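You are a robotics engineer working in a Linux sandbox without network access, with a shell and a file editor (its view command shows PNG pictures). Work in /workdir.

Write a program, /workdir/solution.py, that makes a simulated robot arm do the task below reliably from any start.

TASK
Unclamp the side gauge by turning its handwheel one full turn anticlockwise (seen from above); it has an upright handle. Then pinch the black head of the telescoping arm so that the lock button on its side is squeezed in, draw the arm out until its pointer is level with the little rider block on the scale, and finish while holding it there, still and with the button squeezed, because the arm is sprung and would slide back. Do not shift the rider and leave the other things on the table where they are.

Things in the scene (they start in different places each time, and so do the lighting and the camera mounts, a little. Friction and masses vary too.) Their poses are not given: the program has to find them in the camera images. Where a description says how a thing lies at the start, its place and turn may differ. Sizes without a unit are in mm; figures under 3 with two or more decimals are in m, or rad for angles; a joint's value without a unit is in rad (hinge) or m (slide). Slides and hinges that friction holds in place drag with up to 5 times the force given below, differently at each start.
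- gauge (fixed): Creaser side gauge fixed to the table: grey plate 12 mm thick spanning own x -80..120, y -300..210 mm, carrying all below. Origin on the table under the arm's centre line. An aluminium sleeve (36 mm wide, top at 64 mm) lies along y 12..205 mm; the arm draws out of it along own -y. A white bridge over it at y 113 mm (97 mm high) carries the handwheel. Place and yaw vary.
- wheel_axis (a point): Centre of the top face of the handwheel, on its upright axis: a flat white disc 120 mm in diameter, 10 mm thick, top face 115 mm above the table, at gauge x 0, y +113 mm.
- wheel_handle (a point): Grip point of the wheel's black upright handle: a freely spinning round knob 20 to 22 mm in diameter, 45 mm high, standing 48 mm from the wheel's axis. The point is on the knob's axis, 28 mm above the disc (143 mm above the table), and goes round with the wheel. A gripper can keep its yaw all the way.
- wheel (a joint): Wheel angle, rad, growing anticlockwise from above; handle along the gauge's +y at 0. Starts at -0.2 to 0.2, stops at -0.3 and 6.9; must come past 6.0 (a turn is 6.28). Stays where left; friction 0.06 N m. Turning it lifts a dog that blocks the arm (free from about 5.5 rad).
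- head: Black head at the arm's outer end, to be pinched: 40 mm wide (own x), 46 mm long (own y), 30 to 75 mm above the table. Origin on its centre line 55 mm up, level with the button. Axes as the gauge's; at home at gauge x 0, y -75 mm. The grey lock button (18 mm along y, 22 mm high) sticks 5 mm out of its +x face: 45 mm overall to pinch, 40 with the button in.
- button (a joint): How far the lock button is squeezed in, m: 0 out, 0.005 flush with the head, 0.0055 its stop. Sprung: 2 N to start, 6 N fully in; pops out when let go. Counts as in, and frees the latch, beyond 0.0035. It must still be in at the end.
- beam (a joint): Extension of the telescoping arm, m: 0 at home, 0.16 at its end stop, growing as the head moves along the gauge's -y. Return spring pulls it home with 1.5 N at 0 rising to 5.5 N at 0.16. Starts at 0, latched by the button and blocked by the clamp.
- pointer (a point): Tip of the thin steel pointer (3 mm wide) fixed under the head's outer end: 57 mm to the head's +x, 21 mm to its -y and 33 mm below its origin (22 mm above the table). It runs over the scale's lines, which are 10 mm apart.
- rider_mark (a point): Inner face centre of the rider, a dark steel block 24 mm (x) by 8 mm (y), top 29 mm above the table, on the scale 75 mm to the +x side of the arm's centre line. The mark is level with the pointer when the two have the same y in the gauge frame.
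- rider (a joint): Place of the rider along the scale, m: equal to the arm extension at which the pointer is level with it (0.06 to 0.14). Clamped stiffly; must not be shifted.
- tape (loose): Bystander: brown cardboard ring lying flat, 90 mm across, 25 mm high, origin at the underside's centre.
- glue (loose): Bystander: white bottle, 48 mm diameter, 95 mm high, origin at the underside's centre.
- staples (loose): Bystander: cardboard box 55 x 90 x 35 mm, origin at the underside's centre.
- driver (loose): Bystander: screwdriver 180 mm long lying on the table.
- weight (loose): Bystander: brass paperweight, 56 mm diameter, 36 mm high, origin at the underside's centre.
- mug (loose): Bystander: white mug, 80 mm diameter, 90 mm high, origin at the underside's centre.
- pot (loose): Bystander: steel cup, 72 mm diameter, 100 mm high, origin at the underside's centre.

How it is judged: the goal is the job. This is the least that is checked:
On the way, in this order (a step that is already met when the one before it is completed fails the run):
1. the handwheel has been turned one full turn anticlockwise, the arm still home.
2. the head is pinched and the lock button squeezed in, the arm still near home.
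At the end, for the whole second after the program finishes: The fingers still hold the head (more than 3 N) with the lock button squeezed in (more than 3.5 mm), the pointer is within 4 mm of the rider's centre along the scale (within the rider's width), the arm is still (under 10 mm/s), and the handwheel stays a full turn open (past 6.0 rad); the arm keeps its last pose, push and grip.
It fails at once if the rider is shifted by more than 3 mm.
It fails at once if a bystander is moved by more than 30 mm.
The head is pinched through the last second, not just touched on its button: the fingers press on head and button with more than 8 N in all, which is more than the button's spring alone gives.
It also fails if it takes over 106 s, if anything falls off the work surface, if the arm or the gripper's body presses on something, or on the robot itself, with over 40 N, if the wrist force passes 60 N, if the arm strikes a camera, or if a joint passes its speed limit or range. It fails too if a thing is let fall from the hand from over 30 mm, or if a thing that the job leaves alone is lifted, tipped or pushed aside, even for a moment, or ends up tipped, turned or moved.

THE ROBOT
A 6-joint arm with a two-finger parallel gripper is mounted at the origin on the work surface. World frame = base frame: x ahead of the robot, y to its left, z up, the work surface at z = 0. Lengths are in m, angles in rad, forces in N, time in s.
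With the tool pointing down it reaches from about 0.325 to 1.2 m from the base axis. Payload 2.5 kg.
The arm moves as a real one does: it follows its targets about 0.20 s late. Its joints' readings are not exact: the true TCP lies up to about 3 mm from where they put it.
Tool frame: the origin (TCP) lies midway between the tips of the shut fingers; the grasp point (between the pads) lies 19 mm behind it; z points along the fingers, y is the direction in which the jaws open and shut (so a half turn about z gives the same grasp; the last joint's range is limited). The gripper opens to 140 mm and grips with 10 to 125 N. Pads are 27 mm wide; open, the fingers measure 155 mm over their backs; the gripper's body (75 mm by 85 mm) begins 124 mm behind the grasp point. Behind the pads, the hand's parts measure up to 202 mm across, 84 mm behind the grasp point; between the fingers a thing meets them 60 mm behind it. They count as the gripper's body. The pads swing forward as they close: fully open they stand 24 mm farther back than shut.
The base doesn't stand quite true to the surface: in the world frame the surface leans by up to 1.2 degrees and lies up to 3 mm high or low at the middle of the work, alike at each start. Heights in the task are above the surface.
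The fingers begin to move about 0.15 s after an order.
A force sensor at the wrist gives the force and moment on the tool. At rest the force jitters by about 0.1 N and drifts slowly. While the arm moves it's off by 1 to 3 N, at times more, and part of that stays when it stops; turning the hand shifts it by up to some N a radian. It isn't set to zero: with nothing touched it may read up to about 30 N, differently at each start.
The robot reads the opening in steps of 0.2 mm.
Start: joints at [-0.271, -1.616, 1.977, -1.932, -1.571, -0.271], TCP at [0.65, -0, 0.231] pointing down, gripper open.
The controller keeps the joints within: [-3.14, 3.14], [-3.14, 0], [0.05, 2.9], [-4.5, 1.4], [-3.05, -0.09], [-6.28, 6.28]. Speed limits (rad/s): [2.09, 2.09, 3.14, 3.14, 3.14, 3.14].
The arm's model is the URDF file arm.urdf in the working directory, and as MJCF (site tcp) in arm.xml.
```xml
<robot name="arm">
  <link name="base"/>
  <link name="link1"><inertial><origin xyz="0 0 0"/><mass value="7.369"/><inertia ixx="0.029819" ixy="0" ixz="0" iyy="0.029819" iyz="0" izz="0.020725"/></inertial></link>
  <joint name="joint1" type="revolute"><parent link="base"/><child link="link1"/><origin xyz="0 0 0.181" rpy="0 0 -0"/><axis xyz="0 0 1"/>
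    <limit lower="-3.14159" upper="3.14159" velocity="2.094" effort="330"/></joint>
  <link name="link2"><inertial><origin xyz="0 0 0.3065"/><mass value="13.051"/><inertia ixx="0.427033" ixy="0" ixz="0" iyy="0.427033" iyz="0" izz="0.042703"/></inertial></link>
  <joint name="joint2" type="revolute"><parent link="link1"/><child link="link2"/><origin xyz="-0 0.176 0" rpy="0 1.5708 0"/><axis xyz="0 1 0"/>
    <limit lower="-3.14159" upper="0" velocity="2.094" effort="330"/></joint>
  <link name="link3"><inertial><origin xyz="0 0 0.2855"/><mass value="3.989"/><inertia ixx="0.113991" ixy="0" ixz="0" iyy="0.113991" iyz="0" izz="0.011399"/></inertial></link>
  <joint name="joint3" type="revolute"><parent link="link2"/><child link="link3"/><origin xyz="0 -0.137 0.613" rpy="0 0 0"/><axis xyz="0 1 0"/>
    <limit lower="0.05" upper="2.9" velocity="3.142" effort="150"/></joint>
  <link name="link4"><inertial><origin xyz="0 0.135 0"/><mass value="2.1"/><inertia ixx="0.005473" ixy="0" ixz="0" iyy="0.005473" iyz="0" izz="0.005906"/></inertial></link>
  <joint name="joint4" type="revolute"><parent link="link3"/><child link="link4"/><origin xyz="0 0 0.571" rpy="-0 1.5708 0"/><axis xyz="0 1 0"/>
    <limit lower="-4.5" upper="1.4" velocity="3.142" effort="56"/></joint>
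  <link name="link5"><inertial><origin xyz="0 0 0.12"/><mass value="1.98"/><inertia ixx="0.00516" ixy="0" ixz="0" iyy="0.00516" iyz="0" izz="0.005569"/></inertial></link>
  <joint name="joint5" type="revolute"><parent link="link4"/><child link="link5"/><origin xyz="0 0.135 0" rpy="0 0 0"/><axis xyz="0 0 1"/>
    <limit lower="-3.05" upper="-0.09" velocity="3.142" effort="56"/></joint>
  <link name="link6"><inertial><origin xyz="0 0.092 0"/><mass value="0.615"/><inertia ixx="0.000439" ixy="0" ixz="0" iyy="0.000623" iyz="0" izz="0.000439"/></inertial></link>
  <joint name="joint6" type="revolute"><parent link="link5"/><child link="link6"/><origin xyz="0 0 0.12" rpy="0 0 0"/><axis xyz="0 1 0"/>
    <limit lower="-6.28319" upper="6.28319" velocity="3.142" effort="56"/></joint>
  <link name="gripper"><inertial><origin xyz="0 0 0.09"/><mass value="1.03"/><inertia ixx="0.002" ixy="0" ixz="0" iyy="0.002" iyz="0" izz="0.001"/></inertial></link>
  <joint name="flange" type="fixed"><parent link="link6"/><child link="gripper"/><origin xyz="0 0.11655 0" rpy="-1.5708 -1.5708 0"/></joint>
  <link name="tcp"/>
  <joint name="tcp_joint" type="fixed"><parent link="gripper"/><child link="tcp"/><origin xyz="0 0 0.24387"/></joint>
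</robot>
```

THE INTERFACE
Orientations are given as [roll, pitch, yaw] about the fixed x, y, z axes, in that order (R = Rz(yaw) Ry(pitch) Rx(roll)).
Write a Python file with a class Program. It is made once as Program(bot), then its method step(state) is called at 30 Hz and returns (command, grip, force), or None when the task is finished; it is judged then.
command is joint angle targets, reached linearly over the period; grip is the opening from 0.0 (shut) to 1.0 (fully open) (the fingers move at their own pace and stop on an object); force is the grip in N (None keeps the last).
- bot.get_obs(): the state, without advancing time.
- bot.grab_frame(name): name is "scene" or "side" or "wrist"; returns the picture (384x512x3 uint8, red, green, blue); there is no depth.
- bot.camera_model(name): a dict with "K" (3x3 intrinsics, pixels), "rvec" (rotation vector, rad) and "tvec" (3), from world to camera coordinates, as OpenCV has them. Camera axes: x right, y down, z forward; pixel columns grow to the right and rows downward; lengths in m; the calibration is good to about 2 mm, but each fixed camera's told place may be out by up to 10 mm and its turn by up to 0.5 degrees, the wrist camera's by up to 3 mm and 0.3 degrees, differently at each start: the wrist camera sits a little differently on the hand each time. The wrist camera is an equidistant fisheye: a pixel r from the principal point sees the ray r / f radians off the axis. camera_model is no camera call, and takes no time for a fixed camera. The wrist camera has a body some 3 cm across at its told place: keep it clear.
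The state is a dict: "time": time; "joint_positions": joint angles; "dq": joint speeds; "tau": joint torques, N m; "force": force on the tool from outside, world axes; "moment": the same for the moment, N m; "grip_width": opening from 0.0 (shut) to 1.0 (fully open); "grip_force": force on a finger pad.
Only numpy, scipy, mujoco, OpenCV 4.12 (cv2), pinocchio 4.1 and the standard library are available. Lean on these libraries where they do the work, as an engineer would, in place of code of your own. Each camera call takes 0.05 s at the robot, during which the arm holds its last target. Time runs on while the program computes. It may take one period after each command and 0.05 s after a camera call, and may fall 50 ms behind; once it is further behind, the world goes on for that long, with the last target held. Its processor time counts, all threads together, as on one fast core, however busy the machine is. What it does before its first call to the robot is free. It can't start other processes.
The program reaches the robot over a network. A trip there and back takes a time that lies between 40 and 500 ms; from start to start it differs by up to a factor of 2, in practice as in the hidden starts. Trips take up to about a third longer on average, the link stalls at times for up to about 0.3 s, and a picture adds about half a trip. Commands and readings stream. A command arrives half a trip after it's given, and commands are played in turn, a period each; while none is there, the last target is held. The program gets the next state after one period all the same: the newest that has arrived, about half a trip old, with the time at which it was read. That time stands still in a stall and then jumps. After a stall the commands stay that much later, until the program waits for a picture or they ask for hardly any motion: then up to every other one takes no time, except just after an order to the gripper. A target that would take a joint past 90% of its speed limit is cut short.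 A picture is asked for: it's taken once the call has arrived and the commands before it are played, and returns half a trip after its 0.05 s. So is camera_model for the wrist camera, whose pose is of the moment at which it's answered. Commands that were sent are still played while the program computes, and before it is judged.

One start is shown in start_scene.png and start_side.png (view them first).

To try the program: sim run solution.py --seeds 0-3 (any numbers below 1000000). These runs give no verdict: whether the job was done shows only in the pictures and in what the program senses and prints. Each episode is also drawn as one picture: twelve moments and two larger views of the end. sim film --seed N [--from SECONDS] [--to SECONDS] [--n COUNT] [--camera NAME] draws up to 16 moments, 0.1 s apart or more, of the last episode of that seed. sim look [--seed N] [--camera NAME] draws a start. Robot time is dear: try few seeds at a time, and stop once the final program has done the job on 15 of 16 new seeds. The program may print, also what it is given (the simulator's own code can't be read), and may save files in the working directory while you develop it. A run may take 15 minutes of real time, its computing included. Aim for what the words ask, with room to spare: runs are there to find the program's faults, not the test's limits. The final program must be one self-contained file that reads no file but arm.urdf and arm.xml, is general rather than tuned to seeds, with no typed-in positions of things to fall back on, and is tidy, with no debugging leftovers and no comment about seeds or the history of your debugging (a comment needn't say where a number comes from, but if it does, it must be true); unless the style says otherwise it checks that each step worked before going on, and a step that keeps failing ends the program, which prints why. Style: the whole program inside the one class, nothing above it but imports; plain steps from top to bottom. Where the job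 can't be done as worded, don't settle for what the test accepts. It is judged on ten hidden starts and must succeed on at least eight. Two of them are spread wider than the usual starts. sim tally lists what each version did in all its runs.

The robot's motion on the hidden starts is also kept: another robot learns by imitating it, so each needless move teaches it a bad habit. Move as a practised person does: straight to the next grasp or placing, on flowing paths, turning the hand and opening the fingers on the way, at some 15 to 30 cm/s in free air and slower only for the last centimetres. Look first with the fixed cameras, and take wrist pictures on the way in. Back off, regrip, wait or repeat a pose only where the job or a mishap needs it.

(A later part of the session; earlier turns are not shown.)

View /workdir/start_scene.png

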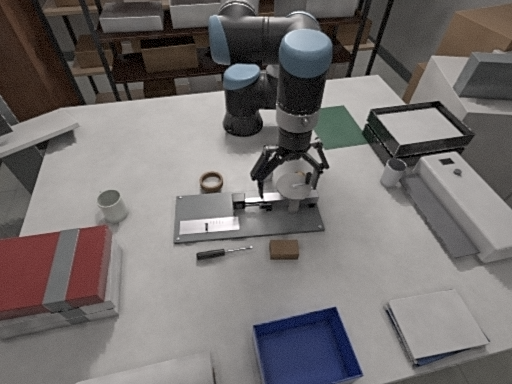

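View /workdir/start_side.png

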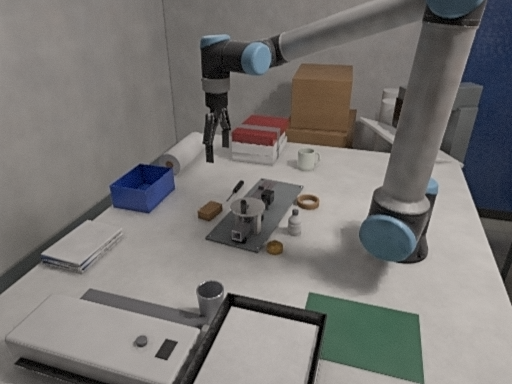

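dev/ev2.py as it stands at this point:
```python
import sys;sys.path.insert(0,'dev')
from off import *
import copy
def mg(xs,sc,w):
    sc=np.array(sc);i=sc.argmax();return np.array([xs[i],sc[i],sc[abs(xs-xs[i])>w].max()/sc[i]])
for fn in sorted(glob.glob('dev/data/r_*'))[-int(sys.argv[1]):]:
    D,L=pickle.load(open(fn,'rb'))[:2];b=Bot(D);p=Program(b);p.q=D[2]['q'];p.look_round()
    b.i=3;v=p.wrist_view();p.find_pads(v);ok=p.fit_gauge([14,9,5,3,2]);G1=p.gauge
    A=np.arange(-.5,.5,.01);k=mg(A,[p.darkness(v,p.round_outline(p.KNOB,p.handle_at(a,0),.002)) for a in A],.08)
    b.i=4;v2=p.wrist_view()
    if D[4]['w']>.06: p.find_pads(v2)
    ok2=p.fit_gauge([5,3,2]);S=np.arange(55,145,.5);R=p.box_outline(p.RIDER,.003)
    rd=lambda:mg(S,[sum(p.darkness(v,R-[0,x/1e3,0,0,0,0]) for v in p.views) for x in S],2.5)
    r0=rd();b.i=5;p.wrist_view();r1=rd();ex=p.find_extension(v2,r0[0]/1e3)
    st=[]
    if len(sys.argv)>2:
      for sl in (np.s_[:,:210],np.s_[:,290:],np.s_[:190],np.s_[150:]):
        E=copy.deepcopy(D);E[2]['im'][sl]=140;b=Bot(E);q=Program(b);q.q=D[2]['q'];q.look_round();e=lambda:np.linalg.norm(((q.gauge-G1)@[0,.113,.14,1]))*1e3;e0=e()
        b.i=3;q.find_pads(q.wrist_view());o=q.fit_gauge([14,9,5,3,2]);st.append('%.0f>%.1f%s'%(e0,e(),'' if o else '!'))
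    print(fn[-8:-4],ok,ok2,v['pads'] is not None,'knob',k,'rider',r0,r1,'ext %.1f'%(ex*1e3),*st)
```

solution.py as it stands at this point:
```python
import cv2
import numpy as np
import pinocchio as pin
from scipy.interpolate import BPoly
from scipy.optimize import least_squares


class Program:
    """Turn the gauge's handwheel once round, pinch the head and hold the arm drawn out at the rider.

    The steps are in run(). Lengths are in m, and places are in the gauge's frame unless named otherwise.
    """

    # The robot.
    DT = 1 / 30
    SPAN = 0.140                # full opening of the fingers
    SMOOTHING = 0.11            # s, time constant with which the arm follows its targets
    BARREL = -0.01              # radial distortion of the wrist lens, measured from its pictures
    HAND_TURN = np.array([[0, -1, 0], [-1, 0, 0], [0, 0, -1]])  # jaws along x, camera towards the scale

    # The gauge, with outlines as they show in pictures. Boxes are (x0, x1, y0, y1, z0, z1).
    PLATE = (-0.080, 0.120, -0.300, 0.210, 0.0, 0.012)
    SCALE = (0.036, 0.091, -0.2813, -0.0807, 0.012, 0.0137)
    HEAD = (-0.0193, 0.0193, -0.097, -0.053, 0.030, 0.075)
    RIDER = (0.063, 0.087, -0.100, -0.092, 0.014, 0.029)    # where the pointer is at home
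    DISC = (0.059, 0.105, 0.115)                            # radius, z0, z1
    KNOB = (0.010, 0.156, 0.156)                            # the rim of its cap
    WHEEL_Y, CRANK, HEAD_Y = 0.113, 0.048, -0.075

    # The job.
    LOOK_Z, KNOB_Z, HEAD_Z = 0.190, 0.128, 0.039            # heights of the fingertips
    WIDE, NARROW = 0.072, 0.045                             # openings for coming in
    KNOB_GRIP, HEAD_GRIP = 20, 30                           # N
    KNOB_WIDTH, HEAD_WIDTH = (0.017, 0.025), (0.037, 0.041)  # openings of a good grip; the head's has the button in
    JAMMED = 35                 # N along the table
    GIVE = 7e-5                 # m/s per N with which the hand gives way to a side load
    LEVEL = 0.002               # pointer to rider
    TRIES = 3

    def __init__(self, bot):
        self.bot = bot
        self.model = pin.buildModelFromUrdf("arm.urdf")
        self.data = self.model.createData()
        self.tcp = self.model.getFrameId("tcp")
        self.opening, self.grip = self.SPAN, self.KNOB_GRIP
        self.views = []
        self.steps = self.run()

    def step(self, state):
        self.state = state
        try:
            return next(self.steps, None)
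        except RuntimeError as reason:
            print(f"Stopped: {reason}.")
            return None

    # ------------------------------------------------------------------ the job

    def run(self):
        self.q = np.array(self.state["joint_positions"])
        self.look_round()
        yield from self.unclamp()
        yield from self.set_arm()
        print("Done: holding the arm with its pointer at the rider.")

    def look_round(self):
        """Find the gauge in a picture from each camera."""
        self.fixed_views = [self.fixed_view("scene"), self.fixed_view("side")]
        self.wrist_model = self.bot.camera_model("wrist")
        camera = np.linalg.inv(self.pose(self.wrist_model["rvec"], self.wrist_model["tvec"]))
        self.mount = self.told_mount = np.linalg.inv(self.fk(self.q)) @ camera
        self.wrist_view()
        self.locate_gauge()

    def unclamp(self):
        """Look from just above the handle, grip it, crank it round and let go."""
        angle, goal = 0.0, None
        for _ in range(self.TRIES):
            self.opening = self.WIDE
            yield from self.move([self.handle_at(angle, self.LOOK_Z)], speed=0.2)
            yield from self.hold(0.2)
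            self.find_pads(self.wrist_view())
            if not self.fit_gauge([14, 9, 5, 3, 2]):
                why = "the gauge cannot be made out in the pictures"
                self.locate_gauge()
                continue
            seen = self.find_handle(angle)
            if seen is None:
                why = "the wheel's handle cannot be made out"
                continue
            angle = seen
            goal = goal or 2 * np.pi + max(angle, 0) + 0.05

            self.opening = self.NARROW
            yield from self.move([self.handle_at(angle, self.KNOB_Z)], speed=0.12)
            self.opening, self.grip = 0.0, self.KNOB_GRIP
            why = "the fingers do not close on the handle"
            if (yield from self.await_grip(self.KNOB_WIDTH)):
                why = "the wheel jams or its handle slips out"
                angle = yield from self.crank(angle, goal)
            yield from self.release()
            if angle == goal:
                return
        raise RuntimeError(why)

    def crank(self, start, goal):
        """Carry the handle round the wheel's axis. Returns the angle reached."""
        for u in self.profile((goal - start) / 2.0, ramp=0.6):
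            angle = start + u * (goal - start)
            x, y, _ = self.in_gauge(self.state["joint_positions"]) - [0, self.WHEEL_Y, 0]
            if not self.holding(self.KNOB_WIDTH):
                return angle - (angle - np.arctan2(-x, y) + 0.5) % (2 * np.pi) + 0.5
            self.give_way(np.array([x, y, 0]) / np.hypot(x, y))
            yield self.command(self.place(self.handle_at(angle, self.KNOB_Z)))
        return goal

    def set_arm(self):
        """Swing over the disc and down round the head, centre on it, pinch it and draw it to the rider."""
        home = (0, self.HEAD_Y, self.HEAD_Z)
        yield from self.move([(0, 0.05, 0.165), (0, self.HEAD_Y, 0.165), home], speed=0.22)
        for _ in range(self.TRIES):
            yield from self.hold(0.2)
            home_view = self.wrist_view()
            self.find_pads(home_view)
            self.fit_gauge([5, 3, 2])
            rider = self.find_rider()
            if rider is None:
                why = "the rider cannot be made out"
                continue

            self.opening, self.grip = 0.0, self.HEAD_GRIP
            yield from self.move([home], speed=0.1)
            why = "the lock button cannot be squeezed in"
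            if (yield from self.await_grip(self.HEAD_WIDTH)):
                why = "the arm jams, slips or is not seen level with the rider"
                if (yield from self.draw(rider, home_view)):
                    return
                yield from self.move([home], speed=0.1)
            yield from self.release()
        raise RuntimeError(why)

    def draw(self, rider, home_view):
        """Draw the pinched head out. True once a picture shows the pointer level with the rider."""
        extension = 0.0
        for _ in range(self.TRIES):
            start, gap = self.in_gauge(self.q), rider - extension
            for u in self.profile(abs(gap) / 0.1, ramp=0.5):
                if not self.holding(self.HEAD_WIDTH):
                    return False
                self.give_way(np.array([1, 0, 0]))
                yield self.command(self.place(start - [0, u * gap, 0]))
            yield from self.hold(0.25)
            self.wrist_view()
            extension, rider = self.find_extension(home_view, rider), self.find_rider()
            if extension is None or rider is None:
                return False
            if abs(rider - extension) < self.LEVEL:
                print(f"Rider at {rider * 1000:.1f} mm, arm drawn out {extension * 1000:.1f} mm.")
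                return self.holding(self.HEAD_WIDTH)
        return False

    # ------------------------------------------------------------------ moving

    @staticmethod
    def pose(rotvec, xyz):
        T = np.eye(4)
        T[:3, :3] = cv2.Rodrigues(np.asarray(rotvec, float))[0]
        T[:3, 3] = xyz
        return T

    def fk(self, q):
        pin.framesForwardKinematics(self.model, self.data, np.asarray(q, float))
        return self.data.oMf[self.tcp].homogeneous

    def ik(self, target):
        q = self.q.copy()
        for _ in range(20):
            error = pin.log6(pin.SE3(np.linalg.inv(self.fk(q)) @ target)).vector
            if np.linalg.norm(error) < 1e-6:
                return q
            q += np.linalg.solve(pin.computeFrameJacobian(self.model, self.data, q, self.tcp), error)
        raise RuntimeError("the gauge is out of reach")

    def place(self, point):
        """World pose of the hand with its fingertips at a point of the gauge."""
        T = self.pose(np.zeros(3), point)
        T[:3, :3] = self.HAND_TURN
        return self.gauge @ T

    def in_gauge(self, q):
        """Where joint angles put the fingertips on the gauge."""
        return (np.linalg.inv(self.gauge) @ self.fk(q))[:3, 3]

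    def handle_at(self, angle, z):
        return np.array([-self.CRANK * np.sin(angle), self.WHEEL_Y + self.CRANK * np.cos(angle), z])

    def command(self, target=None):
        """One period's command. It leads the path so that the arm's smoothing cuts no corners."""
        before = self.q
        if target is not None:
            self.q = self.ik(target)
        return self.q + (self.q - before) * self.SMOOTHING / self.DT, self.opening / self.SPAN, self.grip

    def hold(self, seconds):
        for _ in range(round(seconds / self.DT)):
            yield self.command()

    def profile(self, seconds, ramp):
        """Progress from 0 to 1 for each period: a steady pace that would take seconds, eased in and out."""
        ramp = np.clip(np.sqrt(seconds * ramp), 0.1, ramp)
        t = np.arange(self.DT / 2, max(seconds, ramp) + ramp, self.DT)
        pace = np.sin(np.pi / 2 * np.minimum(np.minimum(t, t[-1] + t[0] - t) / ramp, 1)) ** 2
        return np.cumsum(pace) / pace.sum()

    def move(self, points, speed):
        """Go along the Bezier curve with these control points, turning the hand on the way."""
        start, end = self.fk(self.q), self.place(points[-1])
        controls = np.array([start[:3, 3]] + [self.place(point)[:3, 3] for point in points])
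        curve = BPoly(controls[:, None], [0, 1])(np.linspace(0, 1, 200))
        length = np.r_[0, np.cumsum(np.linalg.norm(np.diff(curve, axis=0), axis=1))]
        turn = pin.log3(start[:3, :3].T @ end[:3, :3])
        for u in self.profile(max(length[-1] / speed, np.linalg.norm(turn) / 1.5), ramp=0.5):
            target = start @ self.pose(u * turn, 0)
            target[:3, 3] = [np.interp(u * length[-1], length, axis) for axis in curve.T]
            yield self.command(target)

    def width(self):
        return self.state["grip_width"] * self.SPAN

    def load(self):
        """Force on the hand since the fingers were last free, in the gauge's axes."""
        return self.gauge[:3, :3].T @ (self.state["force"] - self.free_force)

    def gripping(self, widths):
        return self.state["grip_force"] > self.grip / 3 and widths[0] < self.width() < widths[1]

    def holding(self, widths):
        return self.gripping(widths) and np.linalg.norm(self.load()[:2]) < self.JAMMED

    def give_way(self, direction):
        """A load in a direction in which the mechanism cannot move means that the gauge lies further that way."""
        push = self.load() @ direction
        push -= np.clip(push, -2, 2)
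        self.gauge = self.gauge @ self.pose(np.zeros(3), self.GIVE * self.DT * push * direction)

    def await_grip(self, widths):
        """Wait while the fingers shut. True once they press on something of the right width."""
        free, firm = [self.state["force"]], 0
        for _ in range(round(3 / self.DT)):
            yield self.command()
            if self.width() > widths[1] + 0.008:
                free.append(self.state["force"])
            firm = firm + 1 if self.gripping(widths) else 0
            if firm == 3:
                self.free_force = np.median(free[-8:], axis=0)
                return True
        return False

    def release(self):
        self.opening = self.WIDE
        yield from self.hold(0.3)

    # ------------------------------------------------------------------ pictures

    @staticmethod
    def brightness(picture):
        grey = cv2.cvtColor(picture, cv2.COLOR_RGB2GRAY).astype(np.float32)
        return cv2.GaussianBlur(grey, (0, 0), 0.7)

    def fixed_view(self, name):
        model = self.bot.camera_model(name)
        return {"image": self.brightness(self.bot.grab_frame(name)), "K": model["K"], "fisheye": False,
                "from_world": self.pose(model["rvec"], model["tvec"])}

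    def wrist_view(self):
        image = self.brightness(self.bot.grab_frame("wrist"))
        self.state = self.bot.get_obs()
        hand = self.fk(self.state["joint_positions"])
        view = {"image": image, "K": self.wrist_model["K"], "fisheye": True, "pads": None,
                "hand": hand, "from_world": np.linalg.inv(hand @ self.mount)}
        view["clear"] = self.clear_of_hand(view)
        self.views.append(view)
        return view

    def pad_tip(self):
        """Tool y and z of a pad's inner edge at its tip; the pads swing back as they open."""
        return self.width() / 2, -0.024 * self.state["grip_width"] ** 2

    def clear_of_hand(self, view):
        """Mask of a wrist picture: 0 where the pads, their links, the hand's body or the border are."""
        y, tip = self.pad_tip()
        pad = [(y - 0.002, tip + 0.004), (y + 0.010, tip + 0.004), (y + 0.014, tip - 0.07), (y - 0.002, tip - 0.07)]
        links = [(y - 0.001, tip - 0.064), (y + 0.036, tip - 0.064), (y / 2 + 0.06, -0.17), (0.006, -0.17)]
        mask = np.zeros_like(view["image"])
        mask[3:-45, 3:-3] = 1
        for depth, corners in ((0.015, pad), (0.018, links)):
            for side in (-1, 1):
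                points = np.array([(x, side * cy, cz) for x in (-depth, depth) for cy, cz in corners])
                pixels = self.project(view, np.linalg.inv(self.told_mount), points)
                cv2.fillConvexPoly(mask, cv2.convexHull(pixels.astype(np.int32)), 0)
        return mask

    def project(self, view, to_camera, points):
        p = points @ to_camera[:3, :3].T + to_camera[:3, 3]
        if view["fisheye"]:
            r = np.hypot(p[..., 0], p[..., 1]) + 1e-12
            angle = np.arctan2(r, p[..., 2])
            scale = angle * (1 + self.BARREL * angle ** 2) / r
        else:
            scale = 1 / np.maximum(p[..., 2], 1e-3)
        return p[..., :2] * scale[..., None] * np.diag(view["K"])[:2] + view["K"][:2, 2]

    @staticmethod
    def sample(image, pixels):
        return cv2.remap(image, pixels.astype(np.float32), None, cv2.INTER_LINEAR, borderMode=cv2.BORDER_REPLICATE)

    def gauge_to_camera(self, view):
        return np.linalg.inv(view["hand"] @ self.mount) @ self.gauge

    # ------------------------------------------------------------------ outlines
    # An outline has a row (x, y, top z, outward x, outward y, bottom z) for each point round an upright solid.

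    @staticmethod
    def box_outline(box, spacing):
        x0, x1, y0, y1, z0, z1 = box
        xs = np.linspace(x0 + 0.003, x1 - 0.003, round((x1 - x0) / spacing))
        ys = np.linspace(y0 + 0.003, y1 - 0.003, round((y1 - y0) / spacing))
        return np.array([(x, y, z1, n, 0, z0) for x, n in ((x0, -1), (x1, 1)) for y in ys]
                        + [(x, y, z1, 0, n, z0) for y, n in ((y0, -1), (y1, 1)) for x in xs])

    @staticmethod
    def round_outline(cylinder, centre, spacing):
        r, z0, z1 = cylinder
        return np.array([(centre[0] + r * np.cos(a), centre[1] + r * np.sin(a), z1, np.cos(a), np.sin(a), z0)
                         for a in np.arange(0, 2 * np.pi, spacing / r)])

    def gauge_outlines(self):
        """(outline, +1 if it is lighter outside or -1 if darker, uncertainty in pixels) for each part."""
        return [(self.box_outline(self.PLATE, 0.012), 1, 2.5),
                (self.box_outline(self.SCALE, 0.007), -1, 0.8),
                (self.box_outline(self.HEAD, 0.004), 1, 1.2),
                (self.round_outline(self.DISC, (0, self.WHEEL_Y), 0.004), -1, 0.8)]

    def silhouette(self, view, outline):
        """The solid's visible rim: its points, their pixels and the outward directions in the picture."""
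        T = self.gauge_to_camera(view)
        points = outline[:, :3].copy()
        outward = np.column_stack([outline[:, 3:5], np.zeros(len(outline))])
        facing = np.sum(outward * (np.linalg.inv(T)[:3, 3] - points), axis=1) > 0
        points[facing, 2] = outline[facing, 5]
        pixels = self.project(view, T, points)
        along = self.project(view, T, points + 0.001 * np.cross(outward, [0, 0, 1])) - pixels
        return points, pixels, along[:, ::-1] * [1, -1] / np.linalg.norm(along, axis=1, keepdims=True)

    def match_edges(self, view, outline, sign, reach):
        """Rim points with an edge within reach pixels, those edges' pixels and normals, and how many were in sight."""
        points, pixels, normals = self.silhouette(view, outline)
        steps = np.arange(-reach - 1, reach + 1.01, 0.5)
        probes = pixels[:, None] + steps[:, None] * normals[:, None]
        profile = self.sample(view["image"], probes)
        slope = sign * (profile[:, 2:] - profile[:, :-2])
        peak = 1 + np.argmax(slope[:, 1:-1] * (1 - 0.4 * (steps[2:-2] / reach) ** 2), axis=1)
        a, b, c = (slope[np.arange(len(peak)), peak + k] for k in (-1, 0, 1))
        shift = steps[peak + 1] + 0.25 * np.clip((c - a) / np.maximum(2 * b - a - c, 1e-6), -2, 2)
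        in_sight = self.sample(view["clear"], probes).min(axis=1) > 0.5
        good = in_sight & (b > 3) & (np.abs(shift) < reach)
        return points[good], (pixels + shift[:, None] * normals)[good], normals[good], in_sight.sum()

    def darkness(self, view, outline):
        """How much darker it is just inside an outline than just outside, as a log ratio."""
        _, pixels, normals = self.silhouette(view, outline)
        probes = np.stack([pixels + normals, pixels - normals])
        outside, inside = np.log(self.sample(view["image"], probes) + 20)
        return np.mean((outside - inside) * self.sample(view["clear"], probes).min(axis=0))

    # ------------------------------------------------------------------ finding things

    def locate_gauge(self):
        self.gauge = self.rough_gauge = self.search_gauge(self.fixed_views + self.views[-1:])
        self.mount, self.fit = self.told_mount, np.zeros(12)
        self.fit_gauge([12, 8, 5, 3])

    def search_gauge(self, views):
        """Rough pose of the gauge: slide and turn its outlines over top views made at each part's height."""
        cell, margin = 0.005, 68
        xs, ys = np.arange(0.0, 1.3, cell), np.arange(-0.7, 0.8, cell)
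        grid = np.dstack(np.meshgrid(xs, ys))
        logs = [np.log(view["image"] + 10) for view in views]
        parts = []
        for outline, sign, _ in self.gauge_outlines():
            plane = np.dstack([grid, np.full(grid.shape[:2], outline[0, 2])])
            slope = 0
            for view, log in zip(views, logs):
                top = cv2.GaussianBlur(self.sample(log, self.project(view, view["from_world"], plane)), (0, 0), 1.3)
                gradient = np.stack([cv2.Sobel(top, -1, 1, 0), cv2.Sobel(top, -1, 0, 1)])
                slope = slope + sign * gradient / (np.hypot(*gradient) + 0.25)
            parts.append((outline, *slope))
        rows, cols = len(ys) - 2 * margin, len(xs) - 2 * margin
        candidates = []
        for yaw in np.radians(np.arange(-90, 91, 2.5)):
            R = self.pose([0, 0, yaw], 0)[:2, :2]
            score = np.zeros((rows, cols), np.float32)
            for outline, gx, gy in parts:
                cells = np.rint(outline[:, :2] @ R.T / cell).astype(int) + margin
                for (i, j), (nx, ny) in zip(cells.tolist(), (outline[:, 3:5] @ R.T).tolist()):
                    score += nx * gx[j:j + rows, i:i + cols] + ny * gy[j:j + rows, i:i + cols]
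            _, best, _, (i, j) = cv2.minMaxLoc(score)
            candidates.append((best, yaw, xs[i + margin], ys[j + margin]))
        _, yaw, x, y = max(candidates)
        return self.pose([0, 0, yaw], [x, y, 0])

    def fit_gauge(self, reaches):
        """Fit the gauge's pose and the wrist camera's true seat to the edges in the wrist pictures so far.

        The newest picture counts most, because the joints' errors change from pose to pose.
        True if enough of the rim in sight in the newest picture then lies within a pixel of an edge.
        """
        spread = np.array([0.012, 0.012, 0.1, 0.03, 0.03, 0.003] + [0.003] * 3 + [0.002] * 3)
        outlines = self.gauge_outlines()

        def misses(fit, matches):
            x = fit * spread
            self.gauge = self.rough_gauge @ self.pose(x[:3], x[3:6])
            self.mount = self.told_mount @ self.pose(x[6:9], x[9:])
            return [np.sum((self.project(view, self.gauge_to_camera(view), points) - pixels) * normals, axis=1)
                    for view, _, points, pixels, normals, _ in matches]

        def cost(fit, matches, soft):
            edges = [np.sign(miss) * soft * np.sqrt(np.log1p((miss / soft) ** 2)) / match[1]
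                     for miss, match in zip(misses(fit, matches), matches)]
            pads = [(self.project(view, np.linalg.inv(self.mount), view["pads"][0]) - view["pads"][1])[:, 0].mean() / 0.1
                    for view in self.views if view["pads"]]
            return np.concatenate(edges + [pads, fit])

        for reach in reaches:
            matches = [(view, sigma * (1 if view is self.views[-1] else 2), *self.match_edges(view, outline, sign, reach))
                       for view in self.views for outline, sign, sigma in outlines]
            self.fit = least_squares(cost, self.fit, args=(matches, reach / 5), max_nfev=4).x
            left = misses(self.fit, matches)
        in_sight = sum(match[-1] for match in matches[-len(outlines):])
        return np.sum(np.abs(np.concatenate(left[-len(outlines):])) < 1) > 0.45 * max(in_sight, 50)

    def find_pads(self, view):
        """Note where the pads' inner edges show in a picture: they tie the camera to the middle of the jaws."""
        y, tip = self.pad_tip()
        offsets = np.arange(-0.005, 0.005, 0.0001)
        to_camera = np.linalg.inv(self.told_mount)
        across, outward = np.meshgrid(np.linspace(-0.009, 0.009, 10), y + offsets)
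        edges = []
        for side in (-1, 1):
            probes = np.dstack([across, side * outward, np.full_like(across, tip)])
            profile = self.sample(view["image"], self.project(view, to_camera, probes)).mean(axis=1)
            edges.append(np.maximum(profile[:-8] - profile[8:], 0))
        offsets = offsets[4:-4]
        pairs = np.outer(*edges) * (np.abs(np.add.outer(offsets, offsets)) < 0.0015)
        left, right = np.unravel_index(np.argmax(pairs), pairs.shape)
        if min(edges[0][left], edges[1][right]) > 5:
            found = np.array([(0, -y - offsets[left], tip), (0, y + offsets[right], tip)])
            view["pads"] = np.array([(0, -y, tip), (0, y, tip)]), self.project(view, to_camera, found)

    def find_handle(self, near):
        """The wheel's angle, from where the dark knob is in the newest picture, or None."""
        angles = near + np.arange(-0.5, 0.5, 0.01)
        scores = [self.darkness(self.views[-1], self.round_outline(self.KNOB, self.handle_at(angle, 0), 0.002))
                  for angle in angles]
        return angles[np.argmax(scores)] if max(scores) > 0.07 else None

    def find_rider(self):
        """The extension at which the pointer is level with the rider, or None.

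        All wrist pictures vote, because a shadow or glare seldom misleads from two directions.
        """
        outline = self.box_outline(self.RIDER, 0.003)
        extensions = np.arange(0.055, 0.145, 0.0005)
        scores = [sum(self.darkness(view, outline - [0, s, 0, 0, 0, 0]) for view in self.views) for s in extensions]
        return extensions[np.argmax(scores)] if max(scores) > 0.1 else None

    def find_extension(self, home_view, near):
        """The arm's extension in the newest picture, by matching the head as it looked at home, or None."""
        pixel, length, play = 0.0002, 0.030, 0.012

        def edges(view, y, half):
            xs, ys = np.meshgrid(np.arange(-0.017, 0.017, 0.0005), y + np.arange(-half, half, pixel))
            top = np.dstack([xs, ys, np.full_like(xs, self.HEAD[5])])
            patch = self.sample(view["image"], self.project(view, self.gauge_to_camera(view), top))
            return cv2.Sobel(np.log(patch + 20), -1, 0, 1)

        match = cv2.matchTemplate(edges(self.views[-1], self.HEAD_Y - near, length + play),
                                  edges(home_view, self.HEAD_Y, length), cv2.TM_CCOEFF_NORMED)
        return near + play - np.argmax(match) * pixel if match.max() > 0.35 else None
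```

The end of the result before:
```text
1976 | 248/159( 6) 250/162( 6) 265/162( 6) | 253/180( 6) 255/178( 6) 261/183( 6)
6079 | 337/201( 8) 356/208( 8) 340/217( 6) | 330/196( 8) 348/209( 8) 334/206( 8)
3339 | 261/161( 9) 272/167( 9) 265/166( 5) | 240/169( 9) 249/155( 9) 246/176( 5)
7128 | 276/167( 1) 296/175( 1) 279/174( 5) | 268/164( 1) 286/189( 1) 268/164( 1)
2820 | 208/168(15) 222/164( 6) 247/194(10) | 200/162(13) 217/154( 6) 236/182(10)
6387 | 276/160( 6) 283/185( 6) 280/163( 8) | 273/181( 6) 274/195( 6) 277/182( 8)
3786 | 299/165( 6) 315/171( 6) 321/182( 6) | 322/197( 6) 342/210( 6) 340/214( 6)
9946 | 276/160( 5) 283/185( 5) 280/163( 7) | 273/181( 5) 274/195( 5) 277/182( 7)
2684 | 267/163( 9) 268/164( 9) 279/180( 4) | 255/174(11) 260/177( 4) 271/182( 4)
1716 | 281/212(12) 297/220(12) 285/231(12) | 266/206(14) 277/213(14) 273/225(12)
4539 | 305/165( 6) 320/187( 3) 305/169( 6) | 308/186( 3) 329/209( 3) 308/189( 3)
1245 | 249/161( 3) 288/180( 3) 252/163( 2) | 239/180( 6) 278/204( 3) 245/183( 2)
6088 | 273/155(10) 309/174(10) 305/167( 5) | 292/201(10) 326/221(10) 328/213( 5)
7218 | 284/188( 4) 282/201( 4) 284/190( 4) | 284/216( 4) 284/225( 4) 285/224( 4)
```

```bash
cd /workdir; python - <<'E'
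s=open('solution.py').read()
def rep(a,b):
    global s
    assert s.count(a)==1,a
    s=s.replace(a,b)
rep('''        self.fixed_views = [self.fixed_view("scene"), self.fixed_view("side")]
''','''        # The side camera sees the table at so flat an angle that it counts for less.
        self.fixed_views = [self.fixed_view("scene", weight=1.0), self.fixed_view("side", weight=0.3)]
''')
rep('''    def fixed_view(self, name):
        model = self.bot.camera_model(name)
        return {"image": self.brightness(self.bot.grab_frame(name)), "K": model["K"], "fisheye": False,
''','''    def fixed_view(self, name, weight):
        model = self.bot.camera_model(name)
        image = self.brightness(self.bot.grab_frame(name))
        return {"image": image, "weight": np.full_like(image, weight), "K": model["K"], "fisheye": False,
''')
s=s.replace('view["clear"]','view["weight"]')
rep('''                top = cv2.GaussianBlur(self.sample(log, self.project(view, view["from_world"], plane)), (0, 0), 1.3)
''','''                pixels = self.project(view, view["from_world"], plane)
                top = cv2.GaussianBlur(self.sample(log, pixels), (0, 0), 1.3)
''')
rep("slope + sign * gradient /",'slope + sign * self.sample(view["weight"], pixels) * gradient /')
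rep('''    def locate_gauge(self):
        self.gauge = self.rough_gauge = self.search_gauge(self.fixed_views + self.views[-1:])
        self.mount, self.fit = self.told_mount, np.zeros(12)
        self.fit_gauge([12, 8, 5, 3])
''','''    def locate_gauge(self):
        """Search afresh and refine; if the wrist camera sees too little for that, the rough pose stands."""
        self.rough_gauge = self.search_gauge(self.fixed_views + self.views[-1:])
        self.set_fit(np.zeros(12))
        if not self.fit_gauge([12, 8, 5, 3]):
            self.set_fit(np.zeros(12))

    def set_fit(self, fit):
        """Take on corrections to the gauge's rough pose and the camera's told seat, in units of their spread."""
        self.fit = fit
        x = fit * self.SPREAD
        self.gauge = self.rough_gauge @ self.pose(x[0:3], x[3:6])
        self.mount = self.told_mount @ self.pose(x[6:9], x[9:12])
''')
rep('''        spread = np.array([0.012, 0.012, 0.1, 0.03, 0.03, 0.003] + [0.003] * 3 + [0.002] * 3)
''','')
rep('''            x = fit * spread
            self.gauge = self.rough_gauge @ self.pose(x[:3], x[3:6])
            self.mount = self.told_mount @ self.pose(x[6:9], x[9:])
''','''            self.set_fit(fit)
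''')
rep('''            self.fit = least_squares(cost, self.fit, args=(matches, reach / 5), max_nfev=4).x
            left = misses(self.fit, matches)
''','''            left = misses(least_squares(cost, self.fit, args=(matches, reach / 5), max_nfev=4).x, matches)
''')
rep('''    # The job.
''','''    # How far out the gauge's rough pose and the wrist camera's told seat may be: turn (rad) and shift of each.
    SPREAD = np.array([0.012, 0.012, 0.1, 0.03, 0.03, 0.003] + [0.003] * 3 + [0.002] * 3)

    # The job.
''')
open('solution.py','w').write(s)
s=open('dev/ev2.py').read()
s=s.replace("'' if o else '!'))","'' if o else '!'))\n        if not o: q.locate_gauge();o=q.fit_gauge([14,9,5,3,2]);st[-1]+='>%.1f %s'%(e(),o)")
open('dev/ev2.py','w').write(s)
E
python dev/ev2.py 14 s | cut -c1-20,100-
```

```text
1976 True True True 05.3 3>0.1 8>0.4 8>0.2 11>0.5
6079 True True True >0.3 11>0.2 4>0.0 12>2.9
3339 True True True t 129.4 12>0.2 12>0.1 12>0.3 12>0.3
7128 True True True  3>0.3 2>0.0 2>0.0 3>0.9
2820 True True True  32>30.0!>0.6 True 10>0.2 13>0.4 26>9.7!>0.4 True
6387 True True True 22.1 3>0.9 5>0.3 3>0.2 3>0.5
3786 True True True >0.2 7>0.4 16>0.5 7>0.2
9946 True True True 23.5 3>0.9 5>0.3 3>0.2 3>0.5
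2684 True True True 07.0 2>0.2 12>0.1 11>0.5 11>0.2
1716 True True True t 130.6 16>0.3 5>0.1 5>0.0 20>1.8
4539 True True True 04.2 1>0.1 11>0.4 4>0.0 11>1.2
1245 True True False121.1 1>0.1 4>0.5 1>0.1 4>0.6
6088 True True True 23.9 6>0.2 11>0.5 4>0.0 11>1.4
7218 True True False5 4>0.1 4>0.2 4>0.0 14>3.3
```

```bash
cd /workdir; cat solution.py; awk 'length>120' solution.py | wc -l
```

```text
import cv2
import numpy as np
import pinocchio as pin
from scipy.interpolate import BPoly
from scipy.optimize import least_squares


class Program:
    """Turn the gauge's handwheel once round, pinch the head and hold the arm drawn out at the rider.

    The steps are in run(). Lengths are in m, and places are in the gauge's frame unless named otherwise.
    """

    # The robot.
    DT = 1 / 30
    SPAN = 0.140                # full opening of the fingers
    SMOOTHING = 0.11            # s, time constant with which the arm follows its targets
    BARREL = -0.01              # radial distortion of the wrist lens, measured from its pictures
    HAND_TURN = np.array([[0, -1, 0], [-1, 0, 0], [0, 0, -1]])  # jaws along x, camera towards the scale

    # The gauge, with outlines as they show in pictures. Boxes are (x0, x1, y0, y1, z0, z1).
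    PLATE = (-0.080, 0.120, -0.300, 0.210, 0.0, 0.012)
    SCALE = (0.036, 0.091, -0.2813, -0.0807, 0.012, 0.0137)
    HEAD = (-0.0193, 0.0193, -0.097, -0.053, 0.030, 0.075)
    RIDER = (0.063, 0.087, -0.100, -0.092, 0.014, 0.029)    # where the pointer is at home
    DISC = (0.059, 0.105, 0.115)                            # radius, z0, z1
    KNOB = (0.010, 0.156, 0.156)                            # the rim of its cap
    WHEEL_Y, CRANK, HEAD_Y = 0.113, 0.048, -0.075

    # How far out the gauge's rough pose and the wrist camera's told seat may be: turn (rad) and shift of each.
    SPREAD = np.array([0.012, 0.012, 0.1, 0.03, 0.03, 0.003] + [0.003] * 3 + [0.002] * 3)

    # The job.
    LOOK_Z, KNOB_Z, HEAD_Z = 0.190, 0.128, 0.039            # heights of the fingertips
    WIDE, NARROW = 0.072, 0.045                             # openings for coming in
    KNOB_GRIP, HEAD_GRIP = 20, 30                           # N
    KNOB_WIDTH, HEAD_WIDTH = (0.017, 0.025), (0.037, 0.041)  # openings of a good grip; the head's has the button in
    JAMMED = 35                 # N along the table
    GIVE = 7e-5                 # m/s per N with which the hand gives way to a side load
    LEVEL = 0.002               # pointer to rider
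    TRIES = 3

    def __init__(self, bot):
        self.bot = bot
        self.model = pin.buildModelFromUrdf("arm.urdf")
        self.data = self.model.createData()
        self.tcp = self.model.getFrameId("tcp")
        self.opening, self.grip = self.SPAN, self.KNOB_GRIP
        self.views = []
        self.steps = self.run()

    def step(self, state):
        self.state = state
        try:
            return next(self.steps, None)
        except RuntimeError as reason:
            print(f"Stopped: {reason}.")
            return None

    # ------------------------------------------------------------------ the job

    def run(self):
        self.q = np.array(self.state["joint_positions"])
        self.look_round()
        yield from self.unclamp()
        yield from self.set_arm()
        print("Done: holding the arm with its pointer at the rider.")

    def look_round(self):
        """Find the gauge in a picture from each camera."""
        # The side camera sees the table at so flat an angle that it counts for less.
        self.fixed_views = [self.fixed_view("scene", weight=1.0), self.fixed_view("side", weight=0.3)]
        self.wrist_model = self.bot.camera_model("wrist")
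        camera = np.linalg.inv(self.pose(self.wrist_model["rvec"], self.wrist_model["tvec"]))
        self.mount = self.told_mount = np.linalg.inv(self.fk(self.q)) @ camera
        self.wrist_view()
        self.locate_gauge()

    def unclamp(self):
        """Look from just above the handle, grip it, crank it round and let go."""
        angle, goal = 0.0, None
        for _ in range(self.TRIES):
            self.opening = self.WIDE
            yield from self.move([self.handle_at(angle, self.LOOK_Z)], speed=0.2)
            yield from self.hold(0.2)
            self.find_pads(self.wrist_view())
            if not self.fit_gauge([14, 9, 5, 3, 2]):
                why = "the gauge cannot be made out in the pictures"
                self.locate_gauge()
                continue
            seen = self.find_handle(angle)
            if seen is None:
                why = "the wheel's handle cannot be made out"
                continue
            angle = seen
            goal = goal or 2 * np.pi + max(angle, 0) + 0.05

            self.opening = self.NARROW
            yield from self.move([self.handle_at(angle, self.KNOB_Z)], speed=0.12)
            self.opening, self.grip = 0.0, self.KNOB_GRIP
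            why = "the fingers do not close on the handle"
            if (yield from self.await_grip(self.KNOB_WIDTH)):
                why = "the wheel jams or its handle slips out"
                angle = yield from self.crank(angle, goal)
            yield from self.release()
            if angle == goal:
                return
        raise RuntimeError(why)

    def crank(self, start, goal):
        """Carry the handle round the wheel's axis. Returns the angle reached."""
        for u in self.profile((goal - start) / 2.0, ramp=0.6):
            angle = start + u * (goal - start)
            x, y, _ = self.in_gauge(self.state["joint_positions"]) - [0, self.WHEEL_Y, 0]
            if not self.holding(self.KNOB_WIDTH):
                return angle - (angle - np.arctan2(-x, y) + 0.5) % (2 * np.pi) + 0.5
            self.give_way(np.array([x, y, 0]) / np.hypot(x, y))
            yield self.command(self.place(self.handle_at(angle, self.KNOB_Z)))
        return goal

    def set_arm(self):
        """Swing over the disc and down round the head, centre on it, pinch it and draw it to the rider."""
        home = (0, self.HEAD_Y, self.HEAD_Z)
        yield from self.move([(0, 0.05, 0.165), (0, self.HEAD_Y, 0.165), home], speed=0.22)
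        for _ in range(self.TRIES):
            yield from self.hold(0.2)
            home_view = self.wrist_view()
            self.find_pads(home_view)
            self.fit_gauge([5, 3, 2])
            rider = self.find_rider()
            if rider is None:
                why = "the rider cannot be made out"
                continue

            self.opening, self.grip = 0.0, self.HEAD_GRIP
            yield from self.move([home], speed=0.1)
            why = "the lock button cannot be squeezed in"
            if (yield from self.await_grip(self.HEAD_WIDTH)):
                why = "the arm jams, slips or is not seen level with the rider"
                if (yield from self.draw(rider, home_view)):
                    return
                yield from self.move([home], speed=0.1)
            yield from self.release()
        raise RuntimeError(why)

    def draw(self, rider, home_view):
        """Draw the pinched head out. True once a picture shows the pointer level with the rider."""
        extension = 0.0
        for _ in range(self.TRIES):
            start, gap = self.in_gauge(self.q), rider - extension
            for u in self.profile(abs(gap) / 0.1, ramp=0.5):
                if not self.holding(self.HEAD_WIDTH):
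                    return False
                self.give_way(np.array([1, 0, 0]))
                yield self.command(self.place(start - [0, u * gap, 0]))
            yield from self.hold(0.25)
            self.wrist_view()
            extension, rider = self.find_extension(home_view, rider), self.find_rider()
            if extension is None or rider is None:
                return False
            if abs(rider - extension) < self.LEVEL:
                print(f"Rider at {rider * 1000:.1f} mm, arm drawn out {extension * 1000:.1f} mm.")
                return self.holding(self.HEAD_WIDTH)
        return False

    # ------------------------------------------------------------------ moving

    @staticmethod
    def pose(rotvec, xyz):
        T = np.eye(4)
        T[:3, :3] = cv2.Rodrigues(np.asarray(rotvec, float))[0]
        T[:3, 3] = xyz
        return T

    def fk(self, q):
        pin.framesForwardKinematics(self.model, self.data, np.asarray(q, float))
        return self.data.oMf[self.tcp].homogeneous

    def ik(self, target):
        q = self.q.copy()
        for _ in range(20):
            error = pin.log6(pin.SE3(np.linalg.inv(self.fk(q)) @ target)).vector
            if np.linalg.norm(error) < 1e-6:
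                return q
            q += np.linalg.solve(pin.computeFrameJacobian(self.model, self.data, q, self.tcp), error)
        raise RuntimeError("the gauge is out of reach")

    def place(self, point):
        """World pose of the hand with its fingertips at a point of the gauge."""
        T = self.pose(np.zeros(3), point)
        T[:3, :3] = self.HAND_TURN
        return self.gauge @ T

    def in_gauge(self, q):
        """Where joint angles put the fingertips on the gauge."""
        return (np.linalg.inv(self.gauge) @ self.fk(q))[:3, 3]

    def handle_at(self, angle, z):
        return np.array([-self.CRANK * np.sin(angle), self.WHEEL_Y + self.CRANK * np.cos(angle), z])

    def command(self, target=None):
        """One period's command. It leads the path so that the arm's smoothing cuts no corners."""
        before = self.q
        if target is not None:
            self.q = self.ik(target)
        return self.q + (self.q - before) * self.SMOOTHING / self.DT, self.opening / self.SPAN, self.grip

    def hold(self, seconds):
        for _ in range(round(seconds / self.DT)):
            yield self.command()

    def profile(self, seconds, ramp):
        """Progress from 0 to 1 for each period: a steady pace that would take seconds, eased in and out."""
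        ramp = np.clip(np.sqrt(seconds * ramp), 0.1, ramp)
        t = np.arange(self.DT / 2, max(seconds, ramp) + ramp, self.DT)
        pace = np.sin(np.pi / 2 * np.minimum(np.minimum(t, t[-1] + t[0] - t) / ramp, 1)) ** 2
        return np.cumsum(pace) / pace.sum()

    def move(self, points, speed):
        """Go along the Bezier curve with these control points, turning the hand on the way."""
        start, end = self.fk(self.q), self.place(points[-1])
        controls = np.array([start[:3, 3]] + [self.place(point)[:3, 3] for point in points])
        curve = BPoly(controls[:, None], [0, 1])(np.linspace(0, 1, 200))
        length = np.r_[0, np.cumsum(np.linalg.norm(np.diff(curve, axis=0), axis=1))]
        turn = pin.log3(start[:3, :3].T @ end[:3, :3])
        for u in self.profile(max(length[-1] / speed, np.linalg.norm(turn) / 1.5), ramp=0.5):
            target = start @ self.pose(u * turn, 0)
            target[:3, 3] = [np.interp(u * length[-1], length, axis) for axis in curve.T]
            yield self.command(target)

    def width(self):
        return self.state["grip_width"] * self.SPAN

    def load(self):
        """Force on the hand since the fingers were last free, in the gauge's axes."""
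        return self.gauge[:3, :3].T @ (self.state["force"] - self.free_force)

    def gripping(self, widths):
        return self.state["grip_force"] > self.grip / 3 and widths[0] < self.width() < widths[1]

    def holding(self, widths):
        return self.gripping(widths) and np.linalg.norm(self.load()[:2]) < self.JAMMED

    def give_way(self, direction):
        """A load in a direction in which the mechanism cannot move means that the gauge lies further that way."""
        push = self.load() @ direction
        push -= np.clip(push, -2, 2)
        self.gauge = self.gauge @ self.pose(np.zeros(3), self.GIVE * self.DT * push * direction)

    def await_grip(self, widths):
        """Wait while the fingers shut. True once they press on something of the right width."""
        free, firm = [self.state["force"]], 0
        for _ in range(round(3 / self.DT)):
            yield self.command()
            if self.width() > widths[1] + 0.008:
                free.append(self.state["force"])
            firm = firm + 1 if self.gripping(widths) else 0
            if firm == 3:
                self.free_force = np.median(free[-8:], axis=0)
                return True
        return False

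    def release(self):
        self.opening = self.WIDE
        yield from self.hold(0.3)

    # ------------------------------------------------------------------ pictures

    @staticmethod
    def brightness(picture):
        grey = cv2.cvtColor(picture, cv2.COLOR_RGB2GRAY).astype(np.float32)
        return cv2.GaussianBlur(grey, (0, 0), 0.7)

    def fixed_view(self, name, weight):
        model = self.bot.camera_model(name)
        image = self.brightness(self.bot.grab_frame(name))
        return {"image": image, "weight": np.full_like(image, weight), "K": model["K"], "fisheye": False,
                "from_world": self.pose(model["rvec"], model["tvec"])}

    def wrist_view(self):
        image = self.brightness(self.bot.grab_frame("wrist"))
        self.state = self.bot.get_obs()
        hand = self.fk(self.state["joint_positions"])
        view = {"image": image, "K": self.wrist_model["K"], "fisheye": True, "pads": None,
                "hand": hand, "from_world": np.linalg.inv(hand @ self.mount)}
        view["weight"] = self.clear_of_hand(view)
        self.views.append(view)
        return view

    def pad_tip(self):
        """Tool y and z of a pad's inner edge at its tip; the pads swing back as they open."""
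        return self.width() / 2, -0.024 * self.state["grip_width"] ** 2

    def clear_of_hand(self, view):
        """Mask of a wrist picture: 0 where the pads, their links, the hand's body or the border are."""
        y, tip = self.pad_tip()
        pad = [(y - 0.002, tip + 0.004), (y + 0.010, tip + 0.004), (y + 0.014, tip - 0.07), (y - 0.002, tip - 0.07)]
        links = [(y - 0.001, tip - 0.064), (y + 0.036, tip - 0.064), (y / 2 + 0.06, -0.17), (0.006, -0.17)]
        mask = np.zeros_like(view["image"])
        mask[3:-45, 3:-3] = 1
        for depth, corners in ((0.015, pad), (0.018, links)):
            for side in (-1, 1):
                points = np.array([(x, side * cy, cz) for x in (-depth, depth) for cy, cz in corners])
                pixels = self.project(view, np.linalg.inv(self.told_mount), points)
                cv2.fillConvexPoly(mask, cv2.convexHull(pixels.astype(np.int32)), 0)
        return mask

    def project(self, view, to_camera, points):
        p = points @ to_camera[:3, :3].T + to_camera[:3, 3]
        if view["fisheye"]:
            r = np.hypot(p[..., 0], p[..., 1]) + 1e-12
            angle = np.arctan2(r, p[..., 2])
            scale = angle * (1 + self.BARREL * angle ** 2) / r
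        else:
            scale = 1 / np.maximum(p[..., 2], 1e-3)
        return p[..., :2] * scale[..., None] * np.diag(view["K"])[:2] + view["K"][:2, 2]

    @staticmethod
    def sample(image, pixels):
        return cv2.remap(image, pixels.astype(np.float32), None, cv2.INTER_LINEAR, borderMode=cv2.BORDER_REPLICATE)

    def gauge_to_camera(self, view):
        return np.linalg.inv(view["hand"] @ self.mount) @ self.gauge

    # ------------------------------------------------------------------ outlines
    # An outline has a row (x, y, top z, outward x, outward y, bottom z) for each point round an upright solid.

    @staticmethod
    def box_outline(box, spacing):
        x0, x1, y0, y1, z0, z1 = box
        xs = np.linspace(x0 + 0.003, x1 - 0.003, round((x1 - x0) / spacing))
        ys = np.linspace(y0 + 0.003, y1 - 0.003, round((y1 - y0) / spacing))
        return np.array([(x, y, z1, n, 0, z0) for x, n in ((x0, -1), (x1, 1)) for y in ys]
                        + [(x, y, z1, 0, n, z0) for y, n in ((y0, -1), (y1, 1)) for x in xs])

    @staticmethod
    def round_outline(cylinder, centre, spacing):
        r, z0, z1 = cylinder
        return np.array([(centre[0] + r * np.cos(a), centre[1] + r * np.sin(a), z1, np.cos(a), np.sin(a), z0)
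                         for a in np.arange(0, 2 * np.pi, spacing / r)])

    def gauge_outlines(self):
        """(outline, +1 if it is lighter outside or -1 if darker, uncertainty in pixels) for each part."""
        return [(self.box_outline(self.PLATE, 0.012), 1, 2.5),
                (self.box_outline(self.SCALE, 0.007), -1, 0.8),
                (self.box_outline(self.HEAD, 0.004), 1, 1.2),
                (self.round_outline(self.DISC, (0, self.WHEEL_Y), 0.004), -1, 0.8)]

    def silhouette(self, view, outline):
        """The solid's visible rim: its points, their pixels and the outward directions in the picture."""
        T = self.gauge_to_camera(view)
        points = outline[:, :3].copy()
        outward = np.column_stack([outline[:, 3:5], np.zeros(len(outline))])
        facing = np.sum(outward * (np.linalg.inv(T)[:3, 3] - points), axis=1) > 0
        points[facing, 2] = outline[facing, 5]
        pixels = self.project(view, T, points)
        along = self.project(view, T, points + 0.001 * np.cross(outward, [0, 0, 1])) - pixels
        return points, pixels, along[:, ::-1] * [1, -1] / np.linalg.norm(along, axis=1, keepdims=True)

    def match_edges(self, view, outline, sign, reach):
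        """Rim points with an edge within reach pixels, those edges' pixels and normals, and how many were in sight."""
        points, pixels, normals = self.silhouette(view, outline)
        steps = np.arange(-reach - 1, reach + 1.01, 0.5)
        probes = pixels[:, None] + steps[:, None] * normals[:, None]
        profile = self.sample(view["image"], probes)
        slope = sign * (profile[:, 2:] - profile[:, :-2])
        peak = 1 + np.argmax(slope[:, 1:-1] * (1 - 0.4 * (steps[2:-2] / reach) ** 2), axis=1)
        a, b, c = (slope[np.arange(len(peak)), peak + k] for k in (-1, 0, 1))
        shift = steps[peak + 1] + 0.25 * np.clip((c - a) / np.maximum(2 * b - a - c, 1e-6), -2, 2)
        in_sight = self.sample(view["weight"], probes).min(axis=1) > 0.5
        good = in_sight & (b > 3) & (np.abs(shift) < reach)
        return points[good], (pixels + shift[:, None] * normals)[good], normals[good], in_sight.sum()

    def darkness(self, view, outline):
        """How much darker it is just inside an outline than just outside, as a log ratio."""
        _, pixels, normals = self.silhouette(view, outline)
        probes = np.stack([pixels + normals, pixels - normals])
        outside, inside = np.log(self.sample(view["image"], probes) + 20)
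        return np.mean((outside - inside) * self.sample(view["weight"], probes).min(axis=0))

    # ------------------------------------------------------------------ finding things

    def locate_gauge(self):
        """Search afresh and refine; if the wrist camera sees too little for that, the rough pose stands."""
        self.rough_gauge = self.search_gauge(self.fixed_views + self.views[-1:])
        self.set_fit(np.zeros(12))
        if not self.fit_gauge([12, 8, 5, 3]):
            self.set_fit(np.zeros(12))

    def set_fit(self, fit):
        """Take on corrections to the gauge's rough pose and the camera's told seat, in units of their spread."""
        self.fit = fit
        x = fit * self.SPREAD
        self.gauge = self.rough_gauge @ self.pose(x[0:3], x[3:6])
        self.mount = self.told_mount @ self.pose(x[6:9], x[9:12])

    def search_gauge(self, views):
        """Rough pose of the gauge: slide and turn its outlines over top views made at each part's height."""
        cell, margin = 0.005, 68
        xs, ys = np.arange(0.0, 1.3, cell), np.arange(-0.7, 0.8, cell)
        grid = np.dstack(np.meshgrid(xs, ys))
        logs = [np.log(view["image"] + 10) for view in views]
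        parts = []
        for outline, sign, _ in self.gauge_outlines():
            plane = np.dstack([grid, np.full(grid.shape[:2], outline[0, 2])])
            slope = 0
            for view, log in zip(views, logs):
                pixels = self.project(view, view["from_world"], plane)
                top = cv2.GaussianBlur(self.sample(log, pixels), (0, 0), 1.3)
                gradient = np.stack([cv2.Sobel(top, -1, 1, 0), cv2.Sobel(top, -1, 0, 1)])
                slope = slope + sign * self.sample(view["weight"], pixels) * gradient / (np.hypot(*gradient) + 0.25)
            parts.append((outline, *slope))
        rows, cols = len(ys) - 2 * margin, len(xs) - 2 * margin
        candidates = []
        for yaw in np.radians(np.arange(-90, 91, 2.5)):
            R = self.pose([0, 0, yaw], 0)[:2, :2]
            score = np.zeros((rows, cols), np.float32)
            for outline, gx, gy in parts:
                cells = np.rint(outline[:, :2] @ R.T / cell).astype(int) + margin
                for (i, j), (nx, ny) in zip(cells.tolist(), (outline[:, 3:5] @ R.T).tolist()):
                    score += nx * gx[j:j + rows, i:i + cols] + ny * gy[j:j + rows, i:i + cols]
            _, best, _, (i, j) = cv2.minMaxLoc(score)
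            candidates.append((best, yaw, xs[i + margin], ys[j + margin]))
        _, yaw, x, y = max(candidates)
        return self.pose([0, 0, yaw], [x, y, 0])

    def fit_gauge(self, reaches):
        """Fit the gauge's pose and the wrist camera's true seat to the edges in the wrist pictures so far.

        The newest picture counts most, because the joints' errors change from pose to pose.
        True if enough of the rim in sight in the newest picture then lies within a pixel of an edge.
        """
        outlines = self.gauge_outlines()

        def misses(fit, matches):
            self.set_fit(fit)
            return [np.sum((self.project(view, self.gauge_to_camera(view), points) - pixels) * normals, axis=1)
                    for view, _, points, pixels, normals, _ in matches]

        def cost(fit, matches, soft):
            edges = [np.sign(miss) * soft * np.sqrt(np.log1p((miss / soft) ** 2)) / match[1]
                     for miss, match in zip(misses(fit, matches), matches)]
            pads = [(self.project(view, np.linalg.inv(self.mount), view["pads"][0]) - view["pads"][1])[:, 0].mean() / 0.1
                    for view in self.views if view["pads"]]
            return np.concatenate(edges + [pads, fit])

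        for reach in reaches:
            matches = [(view, sigma * (1 if view is self.views[-1] else 2), *self.match_edges(view, outline, sign, reach))
                       for view in self.views for outline, sign, sigma in outlines]
            left = misses(least_squares(cost, self.fit, args=(matches, reach / 5), max_nfev=4).x, matches)
        in_sight = sum(match[-1] for match in matches[-len(outlines):])
        return np.sum(np.abs(np.concatenate(left[-len(outlines):])) < 1) > 0.45 * max(in_sight, 50)

    def find_pads(self, view):
        """Note where the pads' inner edges show in a picture: they tie the camera to the middle of the jaws."""
        y, tip = self.pad_tip()
        offsets = np.arange(-0.005, 0.005, 0.0001)
        to_camera = np.linalg.inv(self.told_mount)
        across, outward = np.meshgrid(np.linspace(-0.009, 0.009, 10), y + offsets)
        edges = []
        for side in (-1, 1):
            probes = np.dstack([across, side * outward, np.full_like(across, tip)])
            profile = self.sample(view["image"], self.project(view, to_camera, probes)).mean(axis=1)
            edges.append(np.maximum(profile[:-8] - profile[8:], 0))
        offsets = offsets[4:-4]
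        pairs = np.outer(*edges) * (np.abs(np.add.outer(offsets, offsets)) < 0.0015)
        left, right = np.unravel_index(np.argmax(pairs), pairs.shape)
        if min(edges[0][left], edges[1][right]) > 5:
            found = np.array([(0, -y - offsets[left], tip), (0, y + offsets[right], tip)])
            view["pads"] = np.array([(0, -y, tip), (0, y, tip)]), self.project(view, to_camera, found)

    def find_handle(self, near):
        """The wheel's angle, from where the dark knob is in the newest picture, or None."""
        angles = near + np.arange(-0.5, 0.5, 0.01)
        scores = [self.darkness(self.views[-1], self.round_outline(self.KNOB, self.handle_at(angle, 0), 0.002))
                  for angle in angles]
        return angles[np.argmax(scores)] if max(scores) > 0.07 else None

    def find_rider(self):
        """The extension at which the pointer is level with the rider, or None.

        All wrist pictures vote, because a shadow or glare seldom misleads from two directions.
        """
        outline = self.box_outline(self.RIDER, 0.003)
        extensions = np.arange(0.055, 0.145, 0.0005)
        scores = [sum(self.darkness(view, outline - [0, s, 0, 0, 0, 0]) for view in self.views) for s in extensions]
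        return extensions[np.argmax(scores)] if max(scores) > 0.1 else None

    def find_extension(self, home_view, near):
        """The arm's extension in the newest picture, by matching the head as it looked at home, or None."""
        pixel, length, play = 0.0002, 0.030, 0.012

        def edges(view, y, half):
            xs, ys = np.meshgrid(np.arange(-0.017, 0.017, 0.0005), y + np.arange(-half, half, pixel))
            top = np.dstack([xs, ys, np.full_like(xs, self.HEAD[5])])
            patch = self.sample(view["image"], self.project(view, self.gauge_to_camera(view), top))
            return cv2.Sobel(np.log(patch + 20), -1, 0, 1)

        match = cv2.matchTemplate(edges(self.views[-1], self.HEAD_Y - near, length + play),
                                  edges(home_view, self.HEAD_Y, length), cv2.TM_CCOEFF_NORMED)
        return near + play - np.argmax(match) * pixel if match.max() > 0.35 else None
2
```

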